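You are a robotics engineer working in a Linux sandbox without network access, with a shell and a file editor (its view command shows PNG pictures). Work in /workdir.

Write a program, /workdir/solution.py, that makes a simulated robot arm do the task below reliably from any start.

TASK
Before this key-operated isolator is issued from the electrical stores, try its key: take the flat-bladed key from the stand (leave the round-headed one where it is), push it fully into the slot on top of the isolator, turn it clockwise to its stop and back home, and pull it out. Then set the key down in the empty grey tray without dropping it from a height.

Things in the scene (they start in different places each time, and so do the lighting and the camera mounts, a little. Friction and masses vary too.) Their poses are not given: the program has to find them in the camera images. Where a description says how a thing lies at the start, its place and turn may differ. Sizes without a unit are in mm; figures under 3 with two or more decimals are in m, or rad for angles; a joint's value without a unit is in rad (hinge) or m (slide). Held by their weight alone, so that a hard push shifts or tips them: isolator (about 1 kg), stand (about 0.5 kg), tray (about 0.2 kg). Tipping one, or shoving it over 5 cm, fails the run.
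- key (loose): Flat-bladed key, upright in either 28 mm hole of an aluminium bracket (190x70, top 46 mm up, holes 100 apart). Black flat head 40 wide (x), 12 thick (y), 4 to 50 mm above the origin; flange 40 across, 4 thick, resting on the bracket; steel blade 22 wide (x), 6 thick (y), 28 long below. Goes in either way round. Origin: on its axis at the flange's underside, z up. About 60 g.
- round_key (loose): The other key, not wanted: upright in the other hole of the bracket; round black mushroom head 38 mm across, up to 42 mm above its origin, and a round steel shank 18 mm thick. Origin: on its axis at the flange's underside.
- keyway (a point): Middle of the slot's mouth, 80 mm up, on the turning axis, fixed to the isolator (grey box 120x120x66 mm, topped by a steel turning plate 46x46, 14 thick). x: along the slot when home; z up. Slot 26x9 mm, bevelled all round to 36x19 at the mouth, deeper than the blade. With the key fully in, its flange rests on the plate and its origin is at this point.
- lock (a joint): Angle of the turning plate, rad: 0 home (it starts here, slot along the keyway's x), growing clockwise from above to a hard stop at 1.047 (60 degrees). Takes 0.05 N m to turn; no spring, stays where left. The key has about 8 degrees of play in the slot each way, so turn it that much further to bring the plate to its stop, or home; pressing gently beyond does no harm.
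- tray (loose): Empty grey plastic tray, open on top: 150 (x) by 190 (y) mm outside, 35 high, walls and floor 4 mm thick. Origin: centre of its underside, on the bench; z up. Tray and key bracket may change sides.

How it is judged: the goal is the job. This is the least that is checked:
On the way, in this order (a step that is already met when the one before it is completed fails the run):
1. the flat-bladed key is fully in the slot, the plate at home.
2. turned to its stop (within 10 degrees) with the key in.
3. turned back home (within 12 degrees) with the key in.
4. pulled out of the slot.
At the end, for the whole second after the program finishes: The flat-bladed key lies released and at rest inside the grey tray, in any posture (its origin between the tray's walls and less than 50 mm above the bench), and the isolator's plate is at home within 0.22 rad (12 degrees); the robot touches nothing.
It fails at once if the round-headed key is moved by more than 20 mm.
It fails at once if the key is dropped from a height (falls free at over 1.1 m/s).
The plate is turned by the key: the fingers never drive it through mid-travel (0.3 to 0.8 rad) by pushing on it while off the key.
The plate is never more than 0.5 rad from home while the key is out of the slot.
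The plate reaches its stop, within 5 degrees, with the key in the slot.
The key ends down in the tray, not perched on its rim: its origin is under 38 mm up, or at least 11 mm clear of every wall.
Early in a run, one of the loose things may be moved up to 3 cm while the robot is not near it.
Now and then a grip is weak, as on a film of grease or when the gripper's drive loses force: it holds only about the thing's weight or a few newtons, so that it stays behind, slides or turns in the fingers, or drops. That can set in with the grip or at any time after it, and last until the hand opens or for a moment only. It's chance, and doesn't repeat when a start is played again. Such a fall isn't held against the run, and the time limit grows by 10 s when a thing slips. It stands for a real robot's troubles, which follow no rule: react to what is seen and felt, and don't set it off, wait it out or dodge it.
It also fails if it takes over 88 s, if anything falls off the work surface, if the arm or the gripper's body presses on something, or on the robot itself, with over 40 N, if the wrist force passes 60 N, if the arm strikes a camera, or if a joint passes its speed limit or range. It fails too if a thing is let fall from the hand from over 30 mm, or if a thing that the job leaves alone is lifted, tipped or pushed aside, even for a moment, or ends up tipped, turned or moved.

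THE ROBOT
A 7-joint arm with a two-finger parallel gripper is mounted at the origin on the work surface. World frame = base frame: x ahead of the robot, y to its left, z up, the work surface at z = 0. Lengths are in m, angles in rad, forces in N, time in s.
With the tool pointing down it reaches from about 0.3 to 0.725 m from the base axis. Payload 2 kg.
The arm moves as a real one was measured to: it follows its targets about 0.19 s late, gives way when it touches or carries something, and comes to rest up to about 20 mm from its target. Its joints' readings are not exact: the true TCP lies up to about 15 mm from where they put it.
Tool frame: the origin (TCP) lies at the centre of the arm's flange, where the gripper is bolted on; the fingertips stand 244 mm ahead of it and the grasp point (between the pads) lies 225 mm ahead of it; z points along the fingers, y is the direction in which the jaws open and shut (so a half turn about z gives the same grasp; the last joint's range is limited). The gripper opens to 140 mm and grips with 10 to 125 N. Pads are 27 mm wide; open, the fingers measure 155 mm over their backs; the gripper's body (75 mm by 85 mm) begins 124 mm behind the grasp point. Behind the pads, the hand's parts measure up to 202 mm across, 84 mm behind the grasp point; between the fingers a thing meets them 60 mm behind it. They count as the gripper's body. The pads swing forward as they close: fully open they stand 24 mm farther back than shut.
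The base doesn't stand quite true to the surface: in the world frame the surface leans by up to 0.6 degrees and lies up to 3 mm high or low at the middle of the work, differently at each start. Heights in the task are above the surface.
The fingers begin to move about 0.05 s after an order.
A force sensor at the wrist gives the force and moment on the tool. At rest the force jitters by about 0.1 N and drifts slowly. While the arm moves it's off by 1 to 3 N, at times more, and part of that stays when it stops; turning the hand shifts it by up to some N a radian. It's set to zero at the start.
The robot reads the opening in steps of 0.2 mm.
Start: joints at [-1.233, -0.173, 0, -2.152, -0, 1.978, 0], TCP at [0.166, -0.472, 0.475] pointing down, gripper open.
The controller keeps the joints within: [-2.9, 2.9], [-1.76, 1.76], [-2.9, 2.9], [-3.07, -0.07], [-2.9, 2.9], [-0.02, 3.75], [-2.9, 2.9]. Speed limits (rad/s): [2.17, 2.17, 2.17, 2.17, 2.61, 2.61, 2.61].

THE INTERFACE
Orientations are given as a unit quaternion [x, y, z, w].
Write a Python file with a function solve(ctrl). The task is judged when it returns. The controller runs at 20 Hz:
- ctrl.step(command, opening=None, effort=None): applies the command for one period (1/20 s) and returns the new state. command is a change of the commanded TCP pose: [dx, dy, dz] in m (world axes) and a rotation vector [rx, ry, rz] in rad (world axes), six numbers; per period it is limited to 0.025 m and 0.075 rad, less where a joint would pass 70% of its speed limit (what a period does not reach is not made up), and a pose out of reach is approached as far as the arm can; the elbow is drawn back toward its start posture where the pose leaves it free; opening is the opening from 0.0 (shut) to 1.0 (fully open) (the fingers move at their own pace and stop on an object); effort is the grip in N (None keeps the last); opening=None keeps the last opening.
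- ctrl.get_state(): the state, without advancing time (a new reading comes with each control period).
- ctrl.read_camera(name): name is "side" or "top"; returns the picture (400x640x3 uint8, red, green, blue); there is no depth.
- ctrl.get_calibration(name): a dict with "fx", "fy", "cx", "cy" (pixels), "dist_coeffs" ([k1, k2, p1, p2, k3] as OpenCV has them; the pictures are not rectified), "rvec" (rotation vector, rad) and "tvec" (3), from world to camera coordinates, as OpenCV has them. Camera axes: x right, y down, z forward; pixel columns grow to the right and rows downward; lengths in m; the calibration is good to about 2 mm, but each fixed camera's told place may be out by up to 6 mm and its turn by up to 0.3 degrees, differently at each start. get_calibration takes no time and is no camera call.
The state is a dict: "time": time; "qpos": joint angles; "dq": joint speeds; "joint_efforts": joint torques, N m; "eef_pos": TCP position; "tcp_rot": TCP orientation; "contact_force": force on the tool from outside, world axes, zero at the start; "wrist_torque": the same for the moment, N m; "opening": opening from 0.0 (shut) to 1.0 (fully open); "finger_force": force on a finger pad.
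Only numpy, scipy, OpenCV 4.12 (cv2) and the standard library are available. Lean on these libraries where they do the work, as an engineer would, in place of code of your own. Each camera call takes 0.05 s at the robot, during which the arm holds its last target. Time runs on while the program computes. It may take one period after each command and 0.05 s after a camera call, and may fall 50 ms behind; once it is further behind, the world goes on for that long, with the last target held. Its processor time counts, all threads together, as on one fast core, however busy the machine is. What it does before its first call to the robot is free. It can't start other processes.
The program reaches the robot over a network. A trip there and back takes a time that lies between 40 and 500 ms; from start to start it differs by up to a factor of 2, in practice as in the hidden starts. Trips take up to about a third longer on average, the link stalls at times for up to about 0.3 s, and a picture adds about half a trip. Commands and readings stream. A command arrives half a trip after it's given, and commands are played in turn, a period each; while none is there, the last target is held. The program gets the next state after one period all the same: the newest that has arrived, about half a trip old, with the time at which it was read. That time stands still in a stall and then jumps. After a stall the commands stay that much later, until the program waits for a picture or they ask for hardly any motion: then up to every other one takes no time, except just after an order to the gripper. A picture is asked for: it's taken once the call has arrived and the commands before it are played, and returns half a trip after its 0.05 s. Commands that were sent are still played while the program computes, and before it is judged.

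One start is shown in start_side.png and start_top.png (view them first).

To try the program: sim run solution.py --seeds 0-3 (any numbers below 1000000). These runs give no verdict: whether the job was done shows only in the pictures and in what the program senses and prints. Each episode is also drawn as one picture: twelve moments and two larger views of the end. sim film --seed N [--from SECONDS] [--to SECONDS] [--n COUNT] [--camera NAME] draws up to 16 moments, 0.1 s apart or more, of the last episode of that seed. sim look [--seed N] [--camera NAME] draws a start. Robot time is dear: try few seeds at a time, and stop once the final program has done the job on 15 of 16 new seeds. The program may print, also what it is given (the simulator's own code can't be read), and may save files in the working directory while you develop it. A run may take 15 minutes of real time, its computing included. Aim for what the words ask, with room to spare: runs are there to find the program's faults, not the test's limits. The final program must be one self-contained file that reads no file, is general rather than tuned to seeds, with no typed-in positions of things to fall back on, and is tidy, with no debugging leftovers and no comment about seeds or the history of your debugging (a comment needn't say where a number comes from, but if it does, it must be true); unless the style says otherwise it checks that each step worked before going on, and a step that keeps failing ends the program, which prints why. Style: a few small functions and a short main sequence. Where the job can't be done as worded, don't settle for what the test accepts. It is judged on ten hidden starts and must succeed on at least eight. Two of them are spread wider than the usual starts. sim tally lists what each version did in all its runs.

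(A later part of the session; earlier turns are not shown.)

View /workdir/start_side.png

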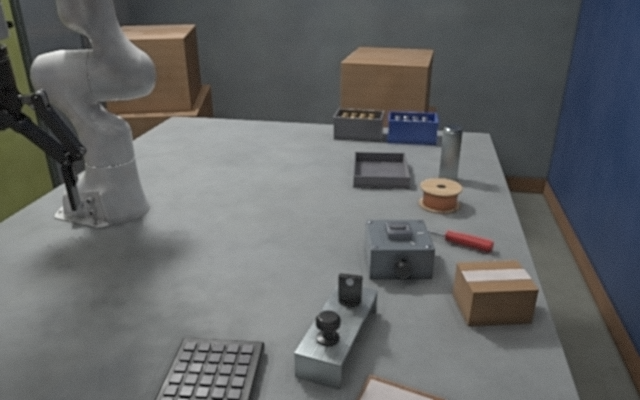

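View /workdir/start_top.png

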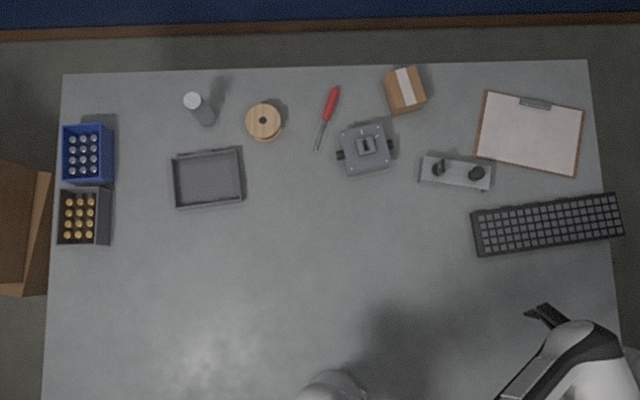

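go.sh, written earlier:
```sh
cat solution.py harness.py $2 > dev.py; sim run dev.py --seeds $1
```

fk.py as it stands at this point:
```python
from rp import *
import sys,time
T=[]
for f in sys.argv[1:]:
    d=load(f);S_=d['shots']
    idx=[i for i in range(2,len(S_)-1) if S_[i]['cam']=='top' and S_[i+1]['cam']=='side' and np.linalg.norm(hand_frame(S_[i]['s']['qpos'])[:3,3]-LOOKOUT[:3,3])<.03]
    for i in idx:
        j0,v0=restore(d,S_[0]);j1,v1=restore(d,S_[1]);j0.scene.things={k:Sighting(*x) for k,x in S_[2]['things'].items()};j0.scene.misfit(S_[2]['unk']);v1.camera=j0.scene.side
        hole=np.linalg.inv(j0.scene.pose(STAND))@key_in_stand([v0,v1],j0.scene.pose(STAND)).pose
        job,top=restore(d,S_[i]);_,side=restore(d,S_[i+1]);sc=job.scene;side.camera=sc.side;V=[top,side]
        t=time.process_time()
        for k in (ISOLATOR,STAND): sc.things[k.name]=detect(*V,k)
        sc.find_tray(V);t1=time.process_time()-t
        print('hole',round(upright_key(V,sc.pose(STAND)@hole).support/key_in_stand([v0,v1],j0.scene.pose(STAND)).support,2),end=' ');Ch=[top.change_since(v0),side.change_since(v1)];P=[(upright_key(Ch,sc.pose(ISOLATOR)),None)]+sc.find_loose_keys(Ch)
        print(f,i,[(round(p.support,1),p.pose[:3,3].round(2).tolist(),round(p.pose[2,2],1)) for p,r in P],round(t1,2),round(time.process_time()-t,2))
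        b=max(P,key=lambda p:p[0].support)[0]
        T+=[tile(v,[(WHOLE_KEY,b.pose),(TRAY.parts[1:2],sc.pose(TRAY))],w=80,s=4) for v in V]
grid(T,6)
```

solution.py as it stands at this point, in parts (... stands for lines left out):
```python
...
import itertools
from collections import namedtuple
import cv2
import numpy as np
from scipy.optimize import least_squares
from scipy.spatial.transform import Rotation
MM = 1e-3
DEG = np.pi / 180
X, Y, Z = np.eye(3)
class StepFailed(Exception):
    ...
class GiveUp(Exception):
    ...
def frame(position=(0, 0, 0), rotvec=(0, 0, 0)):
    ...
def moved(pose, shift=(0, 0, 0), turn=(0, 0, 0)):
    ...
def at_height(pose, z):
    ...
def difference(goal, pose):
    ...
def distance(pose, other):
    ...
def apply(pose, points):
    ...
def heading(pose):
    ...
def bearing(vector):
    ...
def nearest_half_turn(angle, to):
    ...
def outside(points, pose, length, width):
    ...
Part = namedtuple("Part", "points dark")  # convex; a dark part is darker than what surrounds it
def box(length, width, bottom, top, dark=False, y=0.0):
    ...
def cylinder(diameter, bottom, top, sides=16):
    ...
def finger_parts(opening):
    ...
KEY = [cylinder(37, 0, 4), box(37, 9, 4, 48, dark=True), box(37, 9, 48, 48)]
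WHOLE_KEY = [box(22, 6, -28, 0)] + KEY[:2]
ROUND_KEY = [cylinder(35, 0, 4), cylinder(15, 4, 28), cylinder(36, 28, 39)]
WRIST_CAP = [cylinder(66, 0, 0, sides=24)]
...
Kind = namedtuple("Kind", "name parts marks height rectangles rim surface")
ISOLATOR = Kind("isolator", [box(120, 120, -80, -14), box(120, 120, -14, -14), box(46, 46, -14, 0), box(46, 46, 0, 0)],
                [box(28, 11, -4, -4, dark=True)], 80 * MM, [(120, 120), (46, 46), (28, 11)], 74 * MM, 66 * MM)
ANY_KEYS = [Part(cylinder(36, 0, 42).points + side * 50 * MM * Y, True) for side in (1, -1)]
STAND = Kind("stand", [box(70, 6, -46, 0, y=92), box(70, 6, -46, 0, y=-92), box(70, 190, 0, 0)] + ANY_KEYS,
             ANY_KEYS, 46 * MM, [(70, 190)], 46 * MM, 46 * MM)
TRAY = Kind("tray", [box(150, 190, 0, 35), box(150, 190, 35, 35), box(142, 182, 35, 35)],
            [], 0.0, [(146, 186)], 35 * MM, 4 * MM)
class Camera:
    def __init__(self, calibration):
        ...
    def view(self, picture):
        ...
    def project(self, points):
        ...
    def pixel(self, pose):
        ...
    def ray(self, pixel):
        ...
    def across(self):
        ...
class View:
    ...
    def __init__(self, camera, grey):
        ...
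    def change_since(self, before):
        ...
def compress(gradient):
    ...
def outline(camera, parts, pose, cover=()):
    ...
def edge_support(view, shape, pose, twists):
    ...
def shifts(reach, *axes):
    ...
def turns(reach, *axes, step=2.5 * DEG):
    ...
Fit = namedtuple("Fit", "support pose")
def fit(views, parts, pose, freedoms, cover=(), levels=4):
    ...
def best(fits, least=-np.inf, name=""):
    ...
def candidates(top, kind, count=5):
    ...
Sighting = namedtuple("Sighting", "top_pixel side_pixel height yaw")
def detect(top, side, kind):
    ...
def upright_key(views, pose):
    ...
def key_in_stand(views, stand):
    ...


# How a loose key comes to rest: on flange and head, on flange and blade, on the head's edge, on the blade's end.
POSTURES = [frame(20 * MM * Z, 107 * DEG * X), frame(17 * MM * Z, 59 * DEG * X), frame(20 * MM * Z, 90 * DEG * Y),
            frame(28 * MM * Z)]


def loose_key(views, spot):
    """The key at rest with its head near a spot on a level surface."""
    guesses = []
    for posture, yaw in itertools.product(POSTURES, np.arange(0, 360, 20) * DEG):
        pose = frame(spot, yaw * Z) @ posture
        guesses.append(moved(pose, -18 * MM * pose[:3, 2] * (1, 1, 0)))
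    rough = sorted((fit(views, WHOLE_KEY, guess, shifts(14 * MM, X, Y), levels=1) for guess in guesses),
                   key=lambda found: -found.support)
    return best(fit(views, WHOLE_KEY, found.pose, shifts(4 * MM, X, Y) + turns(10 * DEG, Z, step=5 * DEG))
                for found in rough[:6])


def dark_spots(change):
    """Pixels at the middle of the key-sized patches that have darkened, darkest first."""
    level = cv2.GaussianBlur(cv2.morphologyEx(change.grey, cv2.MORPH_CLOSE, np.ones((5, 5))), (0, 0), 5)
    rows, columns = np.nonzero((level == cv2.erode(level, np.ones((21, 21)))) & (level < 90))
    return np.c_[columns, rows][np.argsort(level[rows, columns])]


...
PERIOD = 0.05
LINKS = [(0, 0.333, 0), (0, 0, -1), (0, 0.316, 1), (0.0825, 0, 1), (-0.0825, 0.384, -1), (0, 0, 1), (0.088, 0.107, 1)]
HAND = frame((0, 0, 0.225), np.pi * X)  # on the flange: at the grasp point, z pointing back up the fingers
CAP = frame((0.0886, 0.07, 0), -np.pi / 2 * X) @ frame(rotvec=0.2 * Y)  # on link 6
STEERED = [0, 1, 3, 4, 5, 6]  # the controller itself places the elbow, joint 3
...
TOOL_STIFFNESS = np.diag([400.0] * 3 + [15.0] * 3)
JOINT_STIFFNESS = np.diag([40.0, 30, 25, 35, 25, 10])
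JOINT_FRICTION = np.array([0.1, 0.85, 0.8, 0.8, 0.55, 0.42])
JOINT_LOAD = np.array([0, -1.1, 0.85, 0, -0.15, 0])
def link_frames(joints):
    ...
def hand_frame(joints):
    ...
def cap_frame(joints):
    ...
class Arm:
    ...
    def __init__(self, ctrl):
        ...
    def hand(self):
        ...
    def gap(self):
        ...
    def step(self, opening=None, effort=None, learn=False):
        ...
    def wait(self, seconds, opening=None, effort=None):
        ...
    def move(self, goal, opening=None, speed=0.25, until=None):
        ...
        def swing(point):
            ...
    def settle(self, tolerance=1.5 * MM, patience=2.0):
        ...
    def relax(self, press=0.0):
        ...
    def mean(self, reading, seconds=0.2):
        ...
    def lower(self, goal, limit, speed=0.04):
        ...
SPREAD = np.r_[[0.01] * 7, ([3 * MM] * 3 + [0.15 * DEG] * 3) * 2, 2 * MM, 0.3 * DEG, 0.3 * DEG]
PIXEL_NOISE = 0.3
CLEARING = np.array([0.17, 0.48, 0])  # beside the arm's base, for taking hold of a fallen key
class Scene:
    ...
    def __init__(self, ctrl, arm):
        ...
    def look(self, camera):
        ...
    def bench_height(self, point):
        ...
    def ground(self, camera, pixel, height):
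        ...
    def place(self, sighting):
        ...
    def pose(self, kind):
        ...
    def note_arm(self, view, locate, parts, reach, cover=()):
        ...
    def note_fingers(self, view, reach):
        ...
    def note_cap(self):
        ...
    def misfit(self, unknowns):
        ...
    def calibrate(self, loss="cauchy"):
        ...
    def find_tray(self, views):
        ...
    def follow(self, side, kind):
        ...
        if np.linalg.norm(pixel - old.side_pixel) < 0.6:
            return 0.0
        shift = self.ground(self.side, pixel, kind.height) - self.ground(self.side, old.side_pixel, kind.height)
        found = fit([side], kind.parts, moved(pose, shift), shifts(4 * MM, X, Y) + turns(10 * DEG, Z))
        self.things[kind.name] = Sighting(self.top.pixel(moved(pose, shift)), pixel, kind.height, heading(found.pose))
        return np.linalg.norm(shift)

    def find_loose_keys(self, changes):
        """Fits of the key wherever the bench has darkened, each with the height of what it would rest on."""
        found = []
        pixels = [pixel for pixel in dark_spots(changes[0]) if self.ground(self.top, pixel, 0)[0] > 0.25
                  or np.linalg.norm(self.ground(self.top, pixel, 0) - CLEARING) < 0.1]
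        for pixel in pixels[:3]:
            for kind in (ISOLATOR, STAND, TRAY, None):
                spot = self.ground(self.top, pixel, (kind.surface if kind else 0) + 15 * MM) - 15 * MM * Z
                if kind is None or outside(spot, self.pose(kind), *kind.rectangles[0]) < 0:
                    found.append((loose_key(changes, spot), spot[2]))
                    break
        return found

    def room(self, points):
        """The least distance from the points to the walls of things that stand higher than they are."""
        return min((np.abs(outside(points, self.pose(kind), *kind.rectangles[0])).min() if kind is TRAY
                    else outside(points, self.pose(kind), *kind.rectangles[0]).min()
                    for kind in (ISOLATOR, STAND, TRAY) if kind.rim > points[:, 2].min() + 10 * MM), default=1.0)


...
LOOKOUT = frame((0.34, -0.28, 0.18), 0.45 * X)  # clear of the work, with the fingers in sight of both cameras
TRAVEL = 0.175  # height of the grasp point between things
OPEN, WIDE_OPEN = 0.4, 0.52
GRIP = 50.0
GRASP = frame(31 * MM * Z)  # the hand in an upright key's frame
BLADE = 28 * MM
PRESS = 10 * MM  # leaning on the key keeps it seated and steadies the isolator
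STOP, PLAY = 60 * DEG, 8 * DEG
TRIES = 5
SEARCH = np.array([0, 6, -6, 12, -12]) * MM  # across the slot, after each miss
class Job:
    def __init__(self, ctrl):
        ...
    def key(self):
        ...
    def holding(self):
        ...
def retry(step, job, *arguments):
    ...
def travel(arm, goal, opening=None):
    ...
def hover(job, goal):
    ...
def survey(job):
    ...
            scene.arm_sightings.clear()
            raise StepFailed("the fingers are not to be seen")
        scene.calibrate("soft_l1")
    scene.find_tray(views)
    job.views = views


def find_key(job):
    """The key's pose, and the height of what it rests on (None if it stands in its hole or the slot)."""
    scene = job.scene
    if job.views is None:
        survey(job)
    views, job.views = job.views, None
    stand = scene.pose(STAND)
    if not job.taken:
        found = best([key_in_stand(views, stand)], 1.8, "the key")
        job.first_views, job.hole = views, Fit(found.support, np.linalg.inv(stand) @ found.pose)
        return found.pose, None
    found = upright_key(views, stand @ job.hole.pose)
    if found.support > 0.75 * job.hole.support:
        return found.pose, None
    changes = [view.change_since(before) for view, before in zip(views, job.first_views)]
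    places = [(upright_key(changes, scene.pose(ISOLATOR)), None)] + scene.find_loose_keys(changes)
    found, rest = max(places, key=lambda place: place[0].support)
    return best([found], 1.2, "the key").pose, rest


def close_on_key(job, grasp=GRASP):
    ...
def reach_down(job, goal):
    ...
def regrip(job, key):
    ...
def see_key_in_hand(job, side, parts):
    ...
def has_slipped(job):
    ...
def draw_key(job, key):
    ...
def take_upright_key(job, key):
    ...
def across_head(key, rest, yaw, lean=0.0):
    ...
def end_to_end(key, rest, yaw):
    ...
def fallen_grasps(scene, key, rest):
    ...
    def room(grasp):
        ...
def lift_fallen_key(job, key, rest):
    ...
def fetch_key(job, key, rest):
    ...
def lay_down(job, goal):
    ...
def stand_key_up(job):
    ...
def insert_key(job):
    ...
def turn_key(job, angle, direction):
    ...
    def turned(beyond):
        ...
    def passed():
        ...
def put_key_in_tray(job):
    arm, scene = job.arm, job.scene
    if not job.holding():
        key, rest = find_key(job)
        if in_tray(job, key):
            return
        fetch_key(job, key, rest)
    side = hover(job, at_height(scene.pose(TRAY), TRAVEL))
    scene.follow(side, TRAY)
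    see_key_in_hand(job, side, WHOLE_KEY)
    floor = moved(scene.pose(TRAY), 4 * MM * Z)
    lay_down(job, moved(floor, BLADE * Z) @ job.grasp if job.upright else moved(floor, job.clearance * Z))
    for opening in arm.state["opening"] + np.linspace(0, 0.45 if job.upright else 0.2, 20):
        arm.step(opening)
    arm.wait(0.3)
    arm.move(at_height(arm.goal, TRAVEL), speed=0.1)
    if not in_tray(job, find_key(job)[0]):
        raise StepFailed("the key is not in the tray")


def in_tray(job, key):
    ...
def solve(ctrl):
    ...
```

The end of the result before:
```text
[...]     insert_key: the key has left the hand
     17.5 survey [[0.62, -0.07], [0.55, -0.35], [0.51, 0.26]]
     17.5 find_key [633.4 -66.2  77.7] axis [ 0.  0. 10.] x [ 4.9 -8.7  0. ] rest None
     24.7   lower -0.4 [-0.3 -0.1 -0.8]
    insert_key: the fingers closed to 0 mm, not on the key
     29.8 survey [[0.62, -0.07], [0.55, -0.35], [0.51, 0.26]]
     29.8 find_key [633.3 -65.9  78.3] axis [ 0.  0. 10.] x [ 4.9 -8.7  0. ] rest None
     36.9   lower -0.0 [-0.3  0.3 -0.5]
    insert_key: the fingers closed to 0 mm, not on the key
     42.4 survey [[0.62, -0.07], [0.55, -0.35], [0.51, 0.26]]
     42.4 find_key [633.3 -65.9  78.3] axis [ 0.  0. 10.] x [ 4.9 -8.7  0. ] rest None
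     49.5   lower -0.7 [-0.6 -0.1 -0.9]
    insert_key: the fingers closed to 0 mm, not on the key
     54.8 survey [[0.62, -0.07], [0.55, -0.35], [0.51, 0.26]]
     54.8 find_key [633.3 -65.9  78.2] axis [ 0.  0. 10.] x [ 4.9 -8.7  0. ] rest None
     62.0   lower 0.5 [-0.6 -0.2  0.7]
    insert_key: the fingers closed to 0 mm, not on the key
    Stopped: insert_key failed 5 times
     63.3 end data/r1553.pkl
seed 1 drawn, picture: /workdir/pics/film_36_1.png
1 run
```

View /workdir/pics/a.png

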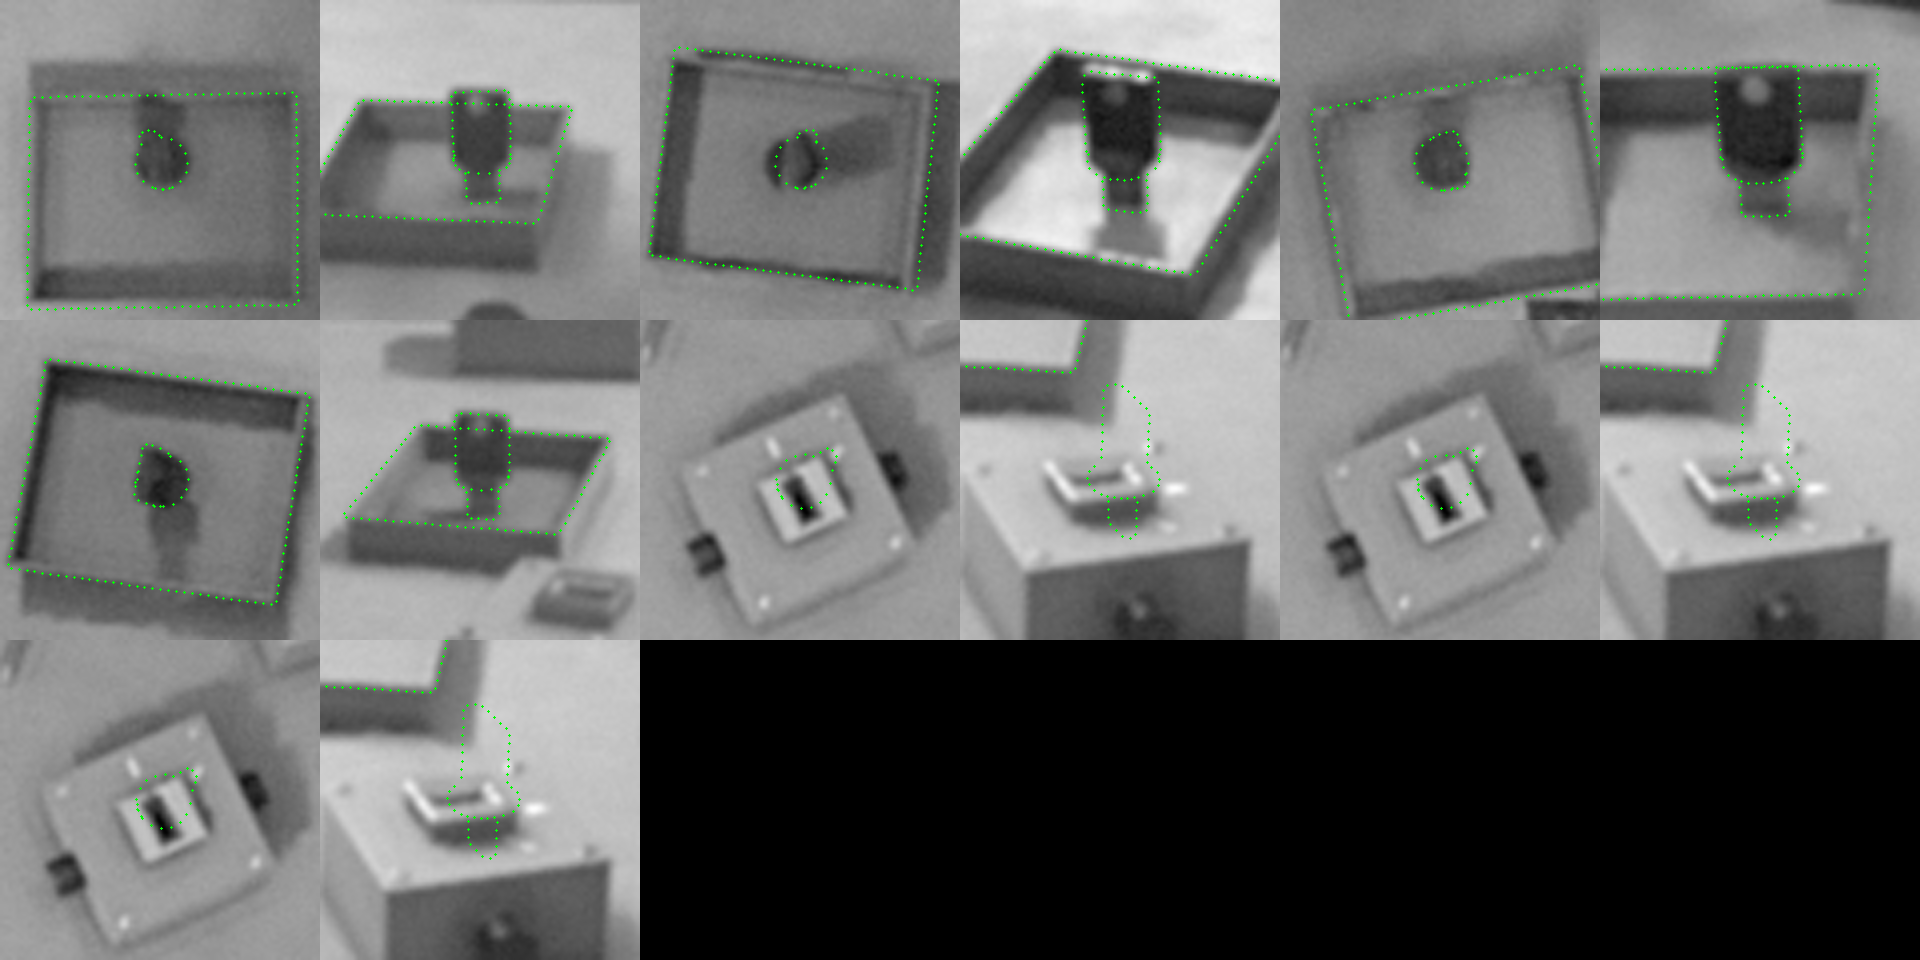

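```bash
cd /workdir; python3 - <<'E'
s=open('solution.py').read()
def rep(a,b):
    global s
    assert s.count(a)>=1,a
    s=s.replace(a,b)
def block(a,b,new):
    global s
    i=s.index(a);j=s.index(b,i+1);s=s[:i]+new+s[j:]
block('def loose_key','def dark_spots','''def weigh_by_darkening(found, changes):
    """Scales a fit of the key by how much of its head covers what has turned dark."""
    head = apply(found.pose, np.array(list(itertools.product((-14, -5, 5, 14), [0], (8, 17, 26, 35, 44)))) * MM)
    levels = [cv2.remap(view.grey, view.camera.project(head)[None].astype(np.float32), None, cv2.INTER_LINEAR)
              for view in changes]
    return Fit(found.support * np.clip((95 - np.array(levels)) / 25, 0, 1).mean(), found.pose)


def loose_key(views, changes, spot):
    """The key at rest with its head near a spot on a level surface."""
    rough = []
    for posture, yaw in itertools.product(POSTURES, np.arange(0, 360, 20) * DEG):
        pose = frame(spot, yaw * Z) @ posture
        pose = moved(pose, -22 * MM * pose[:3, 2] * (1, 1, 0))
        rough.append(weigh_by_darkening(fit(changes, WHOLE_KEY, pose, shifts(12 * MM, X, Y), levels=1), changes))
    freedoms = shifts(4 * MM, X, Y) + turns(10 * DEG, Z, step=5 * DEG)
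    return best(weigh_by_darkening(fit(views + changes, WHOLE_KEY, found.pose, freedoms), changes)
                for found in sorted(rough, key=lambda found: -found.support)[:8])


''')
rep("def find_loose_keys(self, changes):","def find_loose_keys(self, views, changes):")
rep("                    found.append((loose_key(changes, spot), spot[2]))\n","""                    count = 2 if self.shows_from_side(spot + 8 * MM * Z) else 1
                    found.append((loose_key(views[:count], changes[:count], spot), spot[2]))
""")
rep('''    def room(self''','''    def shows_from_side(self, point):
        sight = np.linspace(point, self.side.ray((0, 0))[0], 200)
        return not any(np.any((outside(sight, self.pose(kind), *kind.rectangles[0]) < 10 * MM) & (sight[:, 2] < kind.surface))
                       for kind in (ISOLATOR, STAND))

    def room(self''')
rep("    places = [(upright_key(changes, scene.pose(ISOLATOR)), None)] + scene.find_loose_keys(changes)\n","""    in_slot = weigh_by_darkening(upright_key(views, scene.pose(ISOLATOR)), changes[1:])
    places = [(in_slot, None)] + scene.find_loose_keys(views, changes)
""")
open('solution.py','w').write(s)
f=open('fk.py').read()
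f=f.replace("P=[(upright_key(Ch,sc.pose(ISOLATOR)),None)]+sc.find_loose_keys(Ch)","P=[(weigh_by_darkening(upright_key(V,sc.pose(ISOLATOR)),Ch[1:]),None)]+sc.find_loose_keys(V,Ch)").replace("for i in idx:","for i in idx[:2]:")
open('fk.py','w').write(f)
E
export OMP_NUM_THREADS=1 OPENBLAS_NUM_THREADS=1; python3 fk.py r20919 r9566 r4002 r19173 r1553| sed 's/np.float64//g;s/np.float32//g'
```

View /workdir/pics/a.png

```text
hole 0.44 r20919 10 [((0.2), [0.7, -0.02, 0.08], (1.0)), ((2.8), [0.5, 0.2, 0.03], (1.0))] 1.2 1.43
hole 0.46 r9566 10 [((0.0), [0.71, -0.01, 0.08], (1.0)), ((2.6), [0.46, -0.15, 0.03], (1.0)), ((0.8), [0.76, -0.09, 0.03], (1.0)), ((1.2), [0.7, -0.08, 0.02], (0.0))] 1.13 1.68
hole 0.25 r4002 10 [((0.0), [0.48, 0.05, 0.08], (1.0)), ((2.8), [0.44, -0.22, 0.03], (1.0))] 1.11 1.36
hole 0.41 r19173 10 [((0.3), [0.59, 0.03, 0.08], (1.0)), ((3.0), [0.49, 0.31, 0.03], (1.0)), ((1.1), [0.55, 0.35, 0.03], (0.0)), ((2.1), [0.55, 0.4, 0.03], (0.0))] 1.01 1.52
hole 0.39 r1553 7 [((0.0), [0.62, -0.06, 0.08], (1.0)), ((2.4), [0.59, -0.19, 0.02], (-0.3))] 1.0 1.23
hole 0.4 r1553 11 [((0.0), [0.62, -0.06, 0.08], (1.0)), ((2.6), [0.59, -0.19, 0.02], (-0.3))] 1.0 1.23
```

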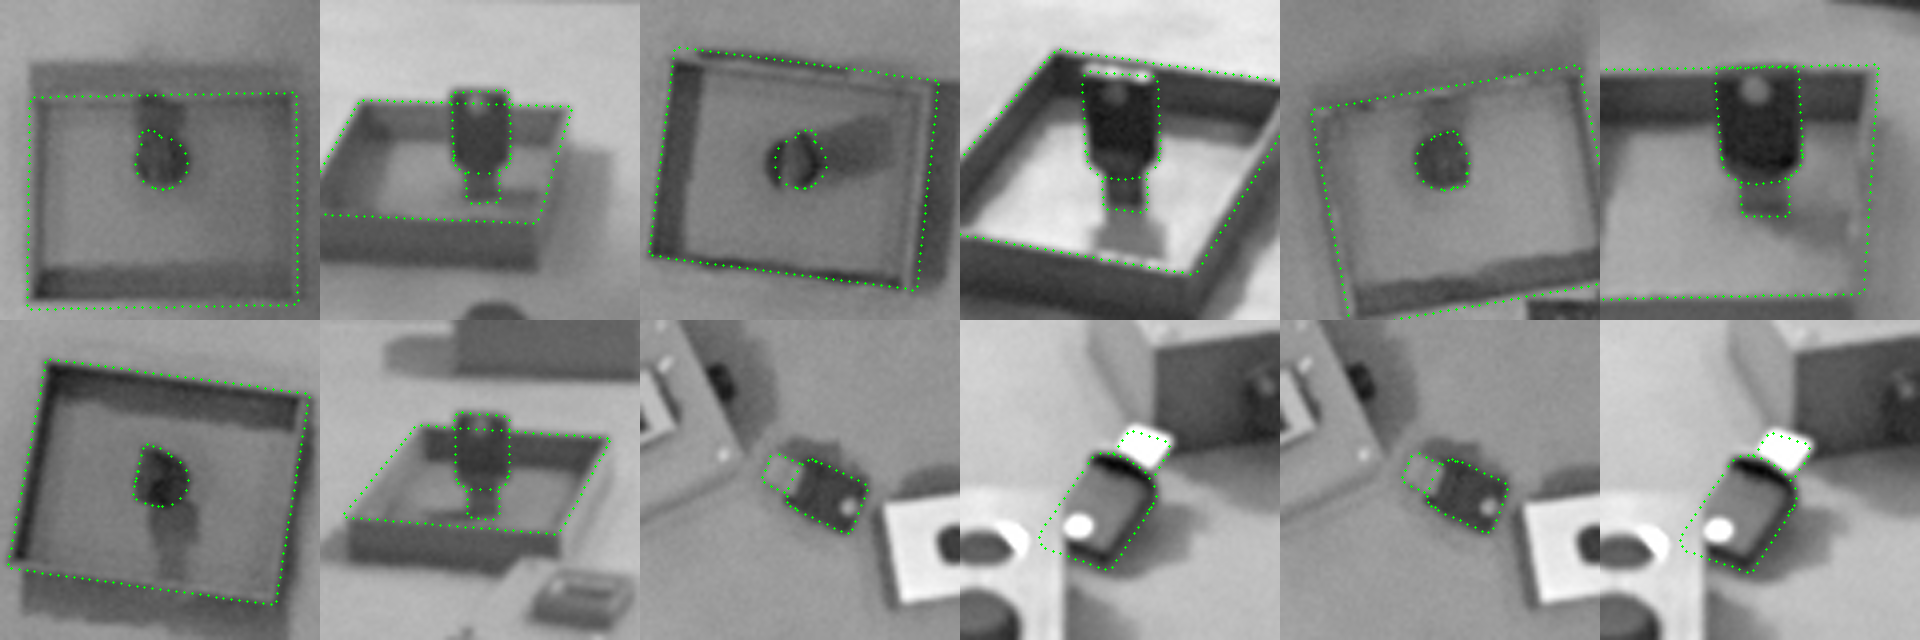

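```bash
cd /workdir; python3 - <<'E'
s=open('solution.py').read()
def rep(a,b):
    global s
    assert s.count(a)>=1,a
    s=s.replace(a,b)
rep('''def find_key(job):
    """The key's pose, and the height of what it rests on (None if it stands in its hole or the slot)."""''','''def find_key(job, expected=None):
    """The key's pose, and the height of what it rests on (None if it stands in its hole or the slot).

    A fit near the expected pose is preferred to a somewhat better one elsewhere.
    """''')
rep("    found, rest = max(places, key=lambda place: place[0].support)\n","""    found, rest = max(places, key=lambda place: place[0].support
                      * (2 if expected is not None and distance(place[0].pose, expected) < 80 * MM else 1))
""")
rep("find_key(job)[0]","find_key(job, floor)[0]")
open('solution.py','w').write(s)
E
sh go.sh 1-1 drop1.py;  sh go.sh 8-8 drop2.py
```

```text
seed 1: ran (84.75 s, 3.57 s of it while the program computed)
  peaks (forces smoothed over 0.04 s; joint_speed as a share of its limit): {'wrist_N': 13.6, 'joint_speed': 0.6}
  printed:
      2.8 survey [[0.63, -0.05], [0.55, -0.35], [0.5, 0.26]]
      2.8 find_key [ 538.2 -296.2   44.4] axis [ 0.  0. 10.] x [10.  -0.9  0. ] rest None
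      9.4   lower -0.1 [-0.  -0.1  0.4]
     10.3 close_on_key err [ 0.   0.   0.  -0.7 -0.1 -2. ] gap 11.9 ff 2 F [1.  2.  0.1]
     12.1 close_on_key err [ 0.   0.   0.  -1.3 -0.8 -1.7] gap 10.7 ff 50 F [ 0.9  1.4 -0.9]
     12.1 regrip 
     12.9 see_key_in_hand [ 0.2  0.   4.   0.  -0.   0. ]
     14.0 draw_key 
     15.3 FORCED DROP
     17.4   moved isolator 19.1 [-5.3  3.2] 0.0
    insert_key: the key has left the hand
     19.9 survey [[0.62, -0.07], [0.55, -0.35], [0.51, 0.26]]
     19.9 find_key [ 558.6 -214.9   17.8] axis [-9.5  0.7 -2.9] x [ -0.8 -10.    0. ] rest -0.0022477655074132213
     27.1   lower 0.1 [-1.3 -0.4  0.7]
     27.9 close_on_key err [ 0.   0.   0.  -4.1 -6.2 -1.2] gap 67.5 ff 52 F [-1.6  0.3  7. ]
     28.9 lift_fallen_key 
     36.3   lower 7.2 [ 1.5  1.2 12.9]
     43.4   lower -0.6 [-2.6 -2.3 -0.7]
     44.2 close_on_key err [ 0.   0.   0.  -3.3  3.6  1.3] gap 37.2 ff 51 F [-1.1  1.4  2.6]
     45.2 lift_fallen_key 
     45.2 stand_key_up 
     49.8 see_key_in_hand [   22.6    -2.9     5.7   769.6  -767.4 -1412.9]
     54.3   lower 9.7 [ 1.1  2.3 17.3]
     54.6 see_key_in_hand [   22.6    -2.9     5.7   769.6  -767.4 -1412.9]
     60.4   lower 0.3 [-1.6  1.1 -0.8]
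     61.0 close_on_key err [0.  0.  0.  0.1 2.2 3.5] gap 10.7 ff 52 F [-0.2  2.7 -0.4]
     61.0 insert_key key-keyway [-0.2 -0.3 -0.5  0.1  2.2  3.5] F [-0.2  2.7 -0.4] dq [ 2.3  3.1  1.9 -8.8 15.7 -2.8  0. ] res 0.4 n 5
     65.0 turn_key 72.2 None
     68.7 turn_key -10.3 None
     69.6 see_key_in_hand [ 1.   0.   5.7 -0.   0.   0. ]
     70.2 draw_key 
     72.6 see_key_in_hand [-1.5  0.   2.2  0.   0.  -0. ]
     76.1   lower 8.0 [ 1.5 -0.6 13.3]
     82.1 survey [[0.62, -0.06], [0.55, -0.35], [0.51, 0.26]]
     82.1 find_key [508.7 266.1  30.1] axis [ 0.  0. 10.] x [9.9 1.3 0. ] rest 0.0020586327800479337
     82.1 put_key_in_tray 
    Done: the key turned the plate to its stop and back, and is in the tray.
     82.1 end data/r1553.pkl
seed 1 drawn, picture: /workdir/pics/film_37_1.png
1 run
seed 8: ran (51.9 s, 1.2 s of it while the program computed)
  peaks (forces smoothed over 0.04 s; joint_speed as a share of its limit): {'wrist_N': 20.7, 'joint_speed': 0.59}
  printed:
      2.8 survey [[0.48, 0.05], [0.68, 0.16], [0.48, -0.22]]
      2.8 find_key [659.2 116.7  45.4] axis [ 0.  0. 10.] x [ 8.2 -5.7  0. ] rest None
     11.2   lower -0.3 [-0.4 -0.3  0.7]
     12.0 close_on_key err [ 0.   0.   0.  -3.2 -3.2 -0.7] gap 10.7 ff 49 F [ 1.1 -0.2 -0.9]
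     13.1 see_key_in_hand [-2.2 -0.  -2.   0.  -0.  -0. ]
     14.1 draw_key 
     16.8 see_key_in_hand [ 0.5  0.   3.3 -0.   0.  -0. ]
     20.1   lower 20.8 [ 0.8  0.7 40. ]
     20.3 see_key_in_hand [-0.   0.   1.5  0.  -0.  -0. ]
    insert_key: the key stopped 28 mm above its seat
     21.0 FORCED DROP
     23.2 see_key_in_hand [ 11.8  -0.   -2.5  -0.  366.5   0. ]
     27.8   lower 12.6 [18.7  2.  29. ]
     28.2 see_key_in_hand [ 0.   0.  10.8  0.  -0.   0. ]
     28.2 insert_key key-keyway [  -7.2    1.4    6.2  105.7 -375.9    0.8] F [ 2.1 -0.4  5.3] dq [-3.5  2.4  3.1 -5.4 11.  -1.  -0. ] res 8.6 n 5
     31.8 turn_key 69.1 None
    turn_key: the fingers closed to 0 mm, not on the key
    turn_key: the fingers closed to 0 mm, not on the key
    turn_key: the fingers closed to 0 mm, not on the key
    turn_key: the fingers closed to 0 mm, not on the key
    turn_key: the fingers closed to 0 mm, not on the key
    Stopped: turn_key failed 5 times
     50.4 end data/r6487.pkl
seed 8 drawn, picture: /workdir/pics/film_38_8.png
1 run
```

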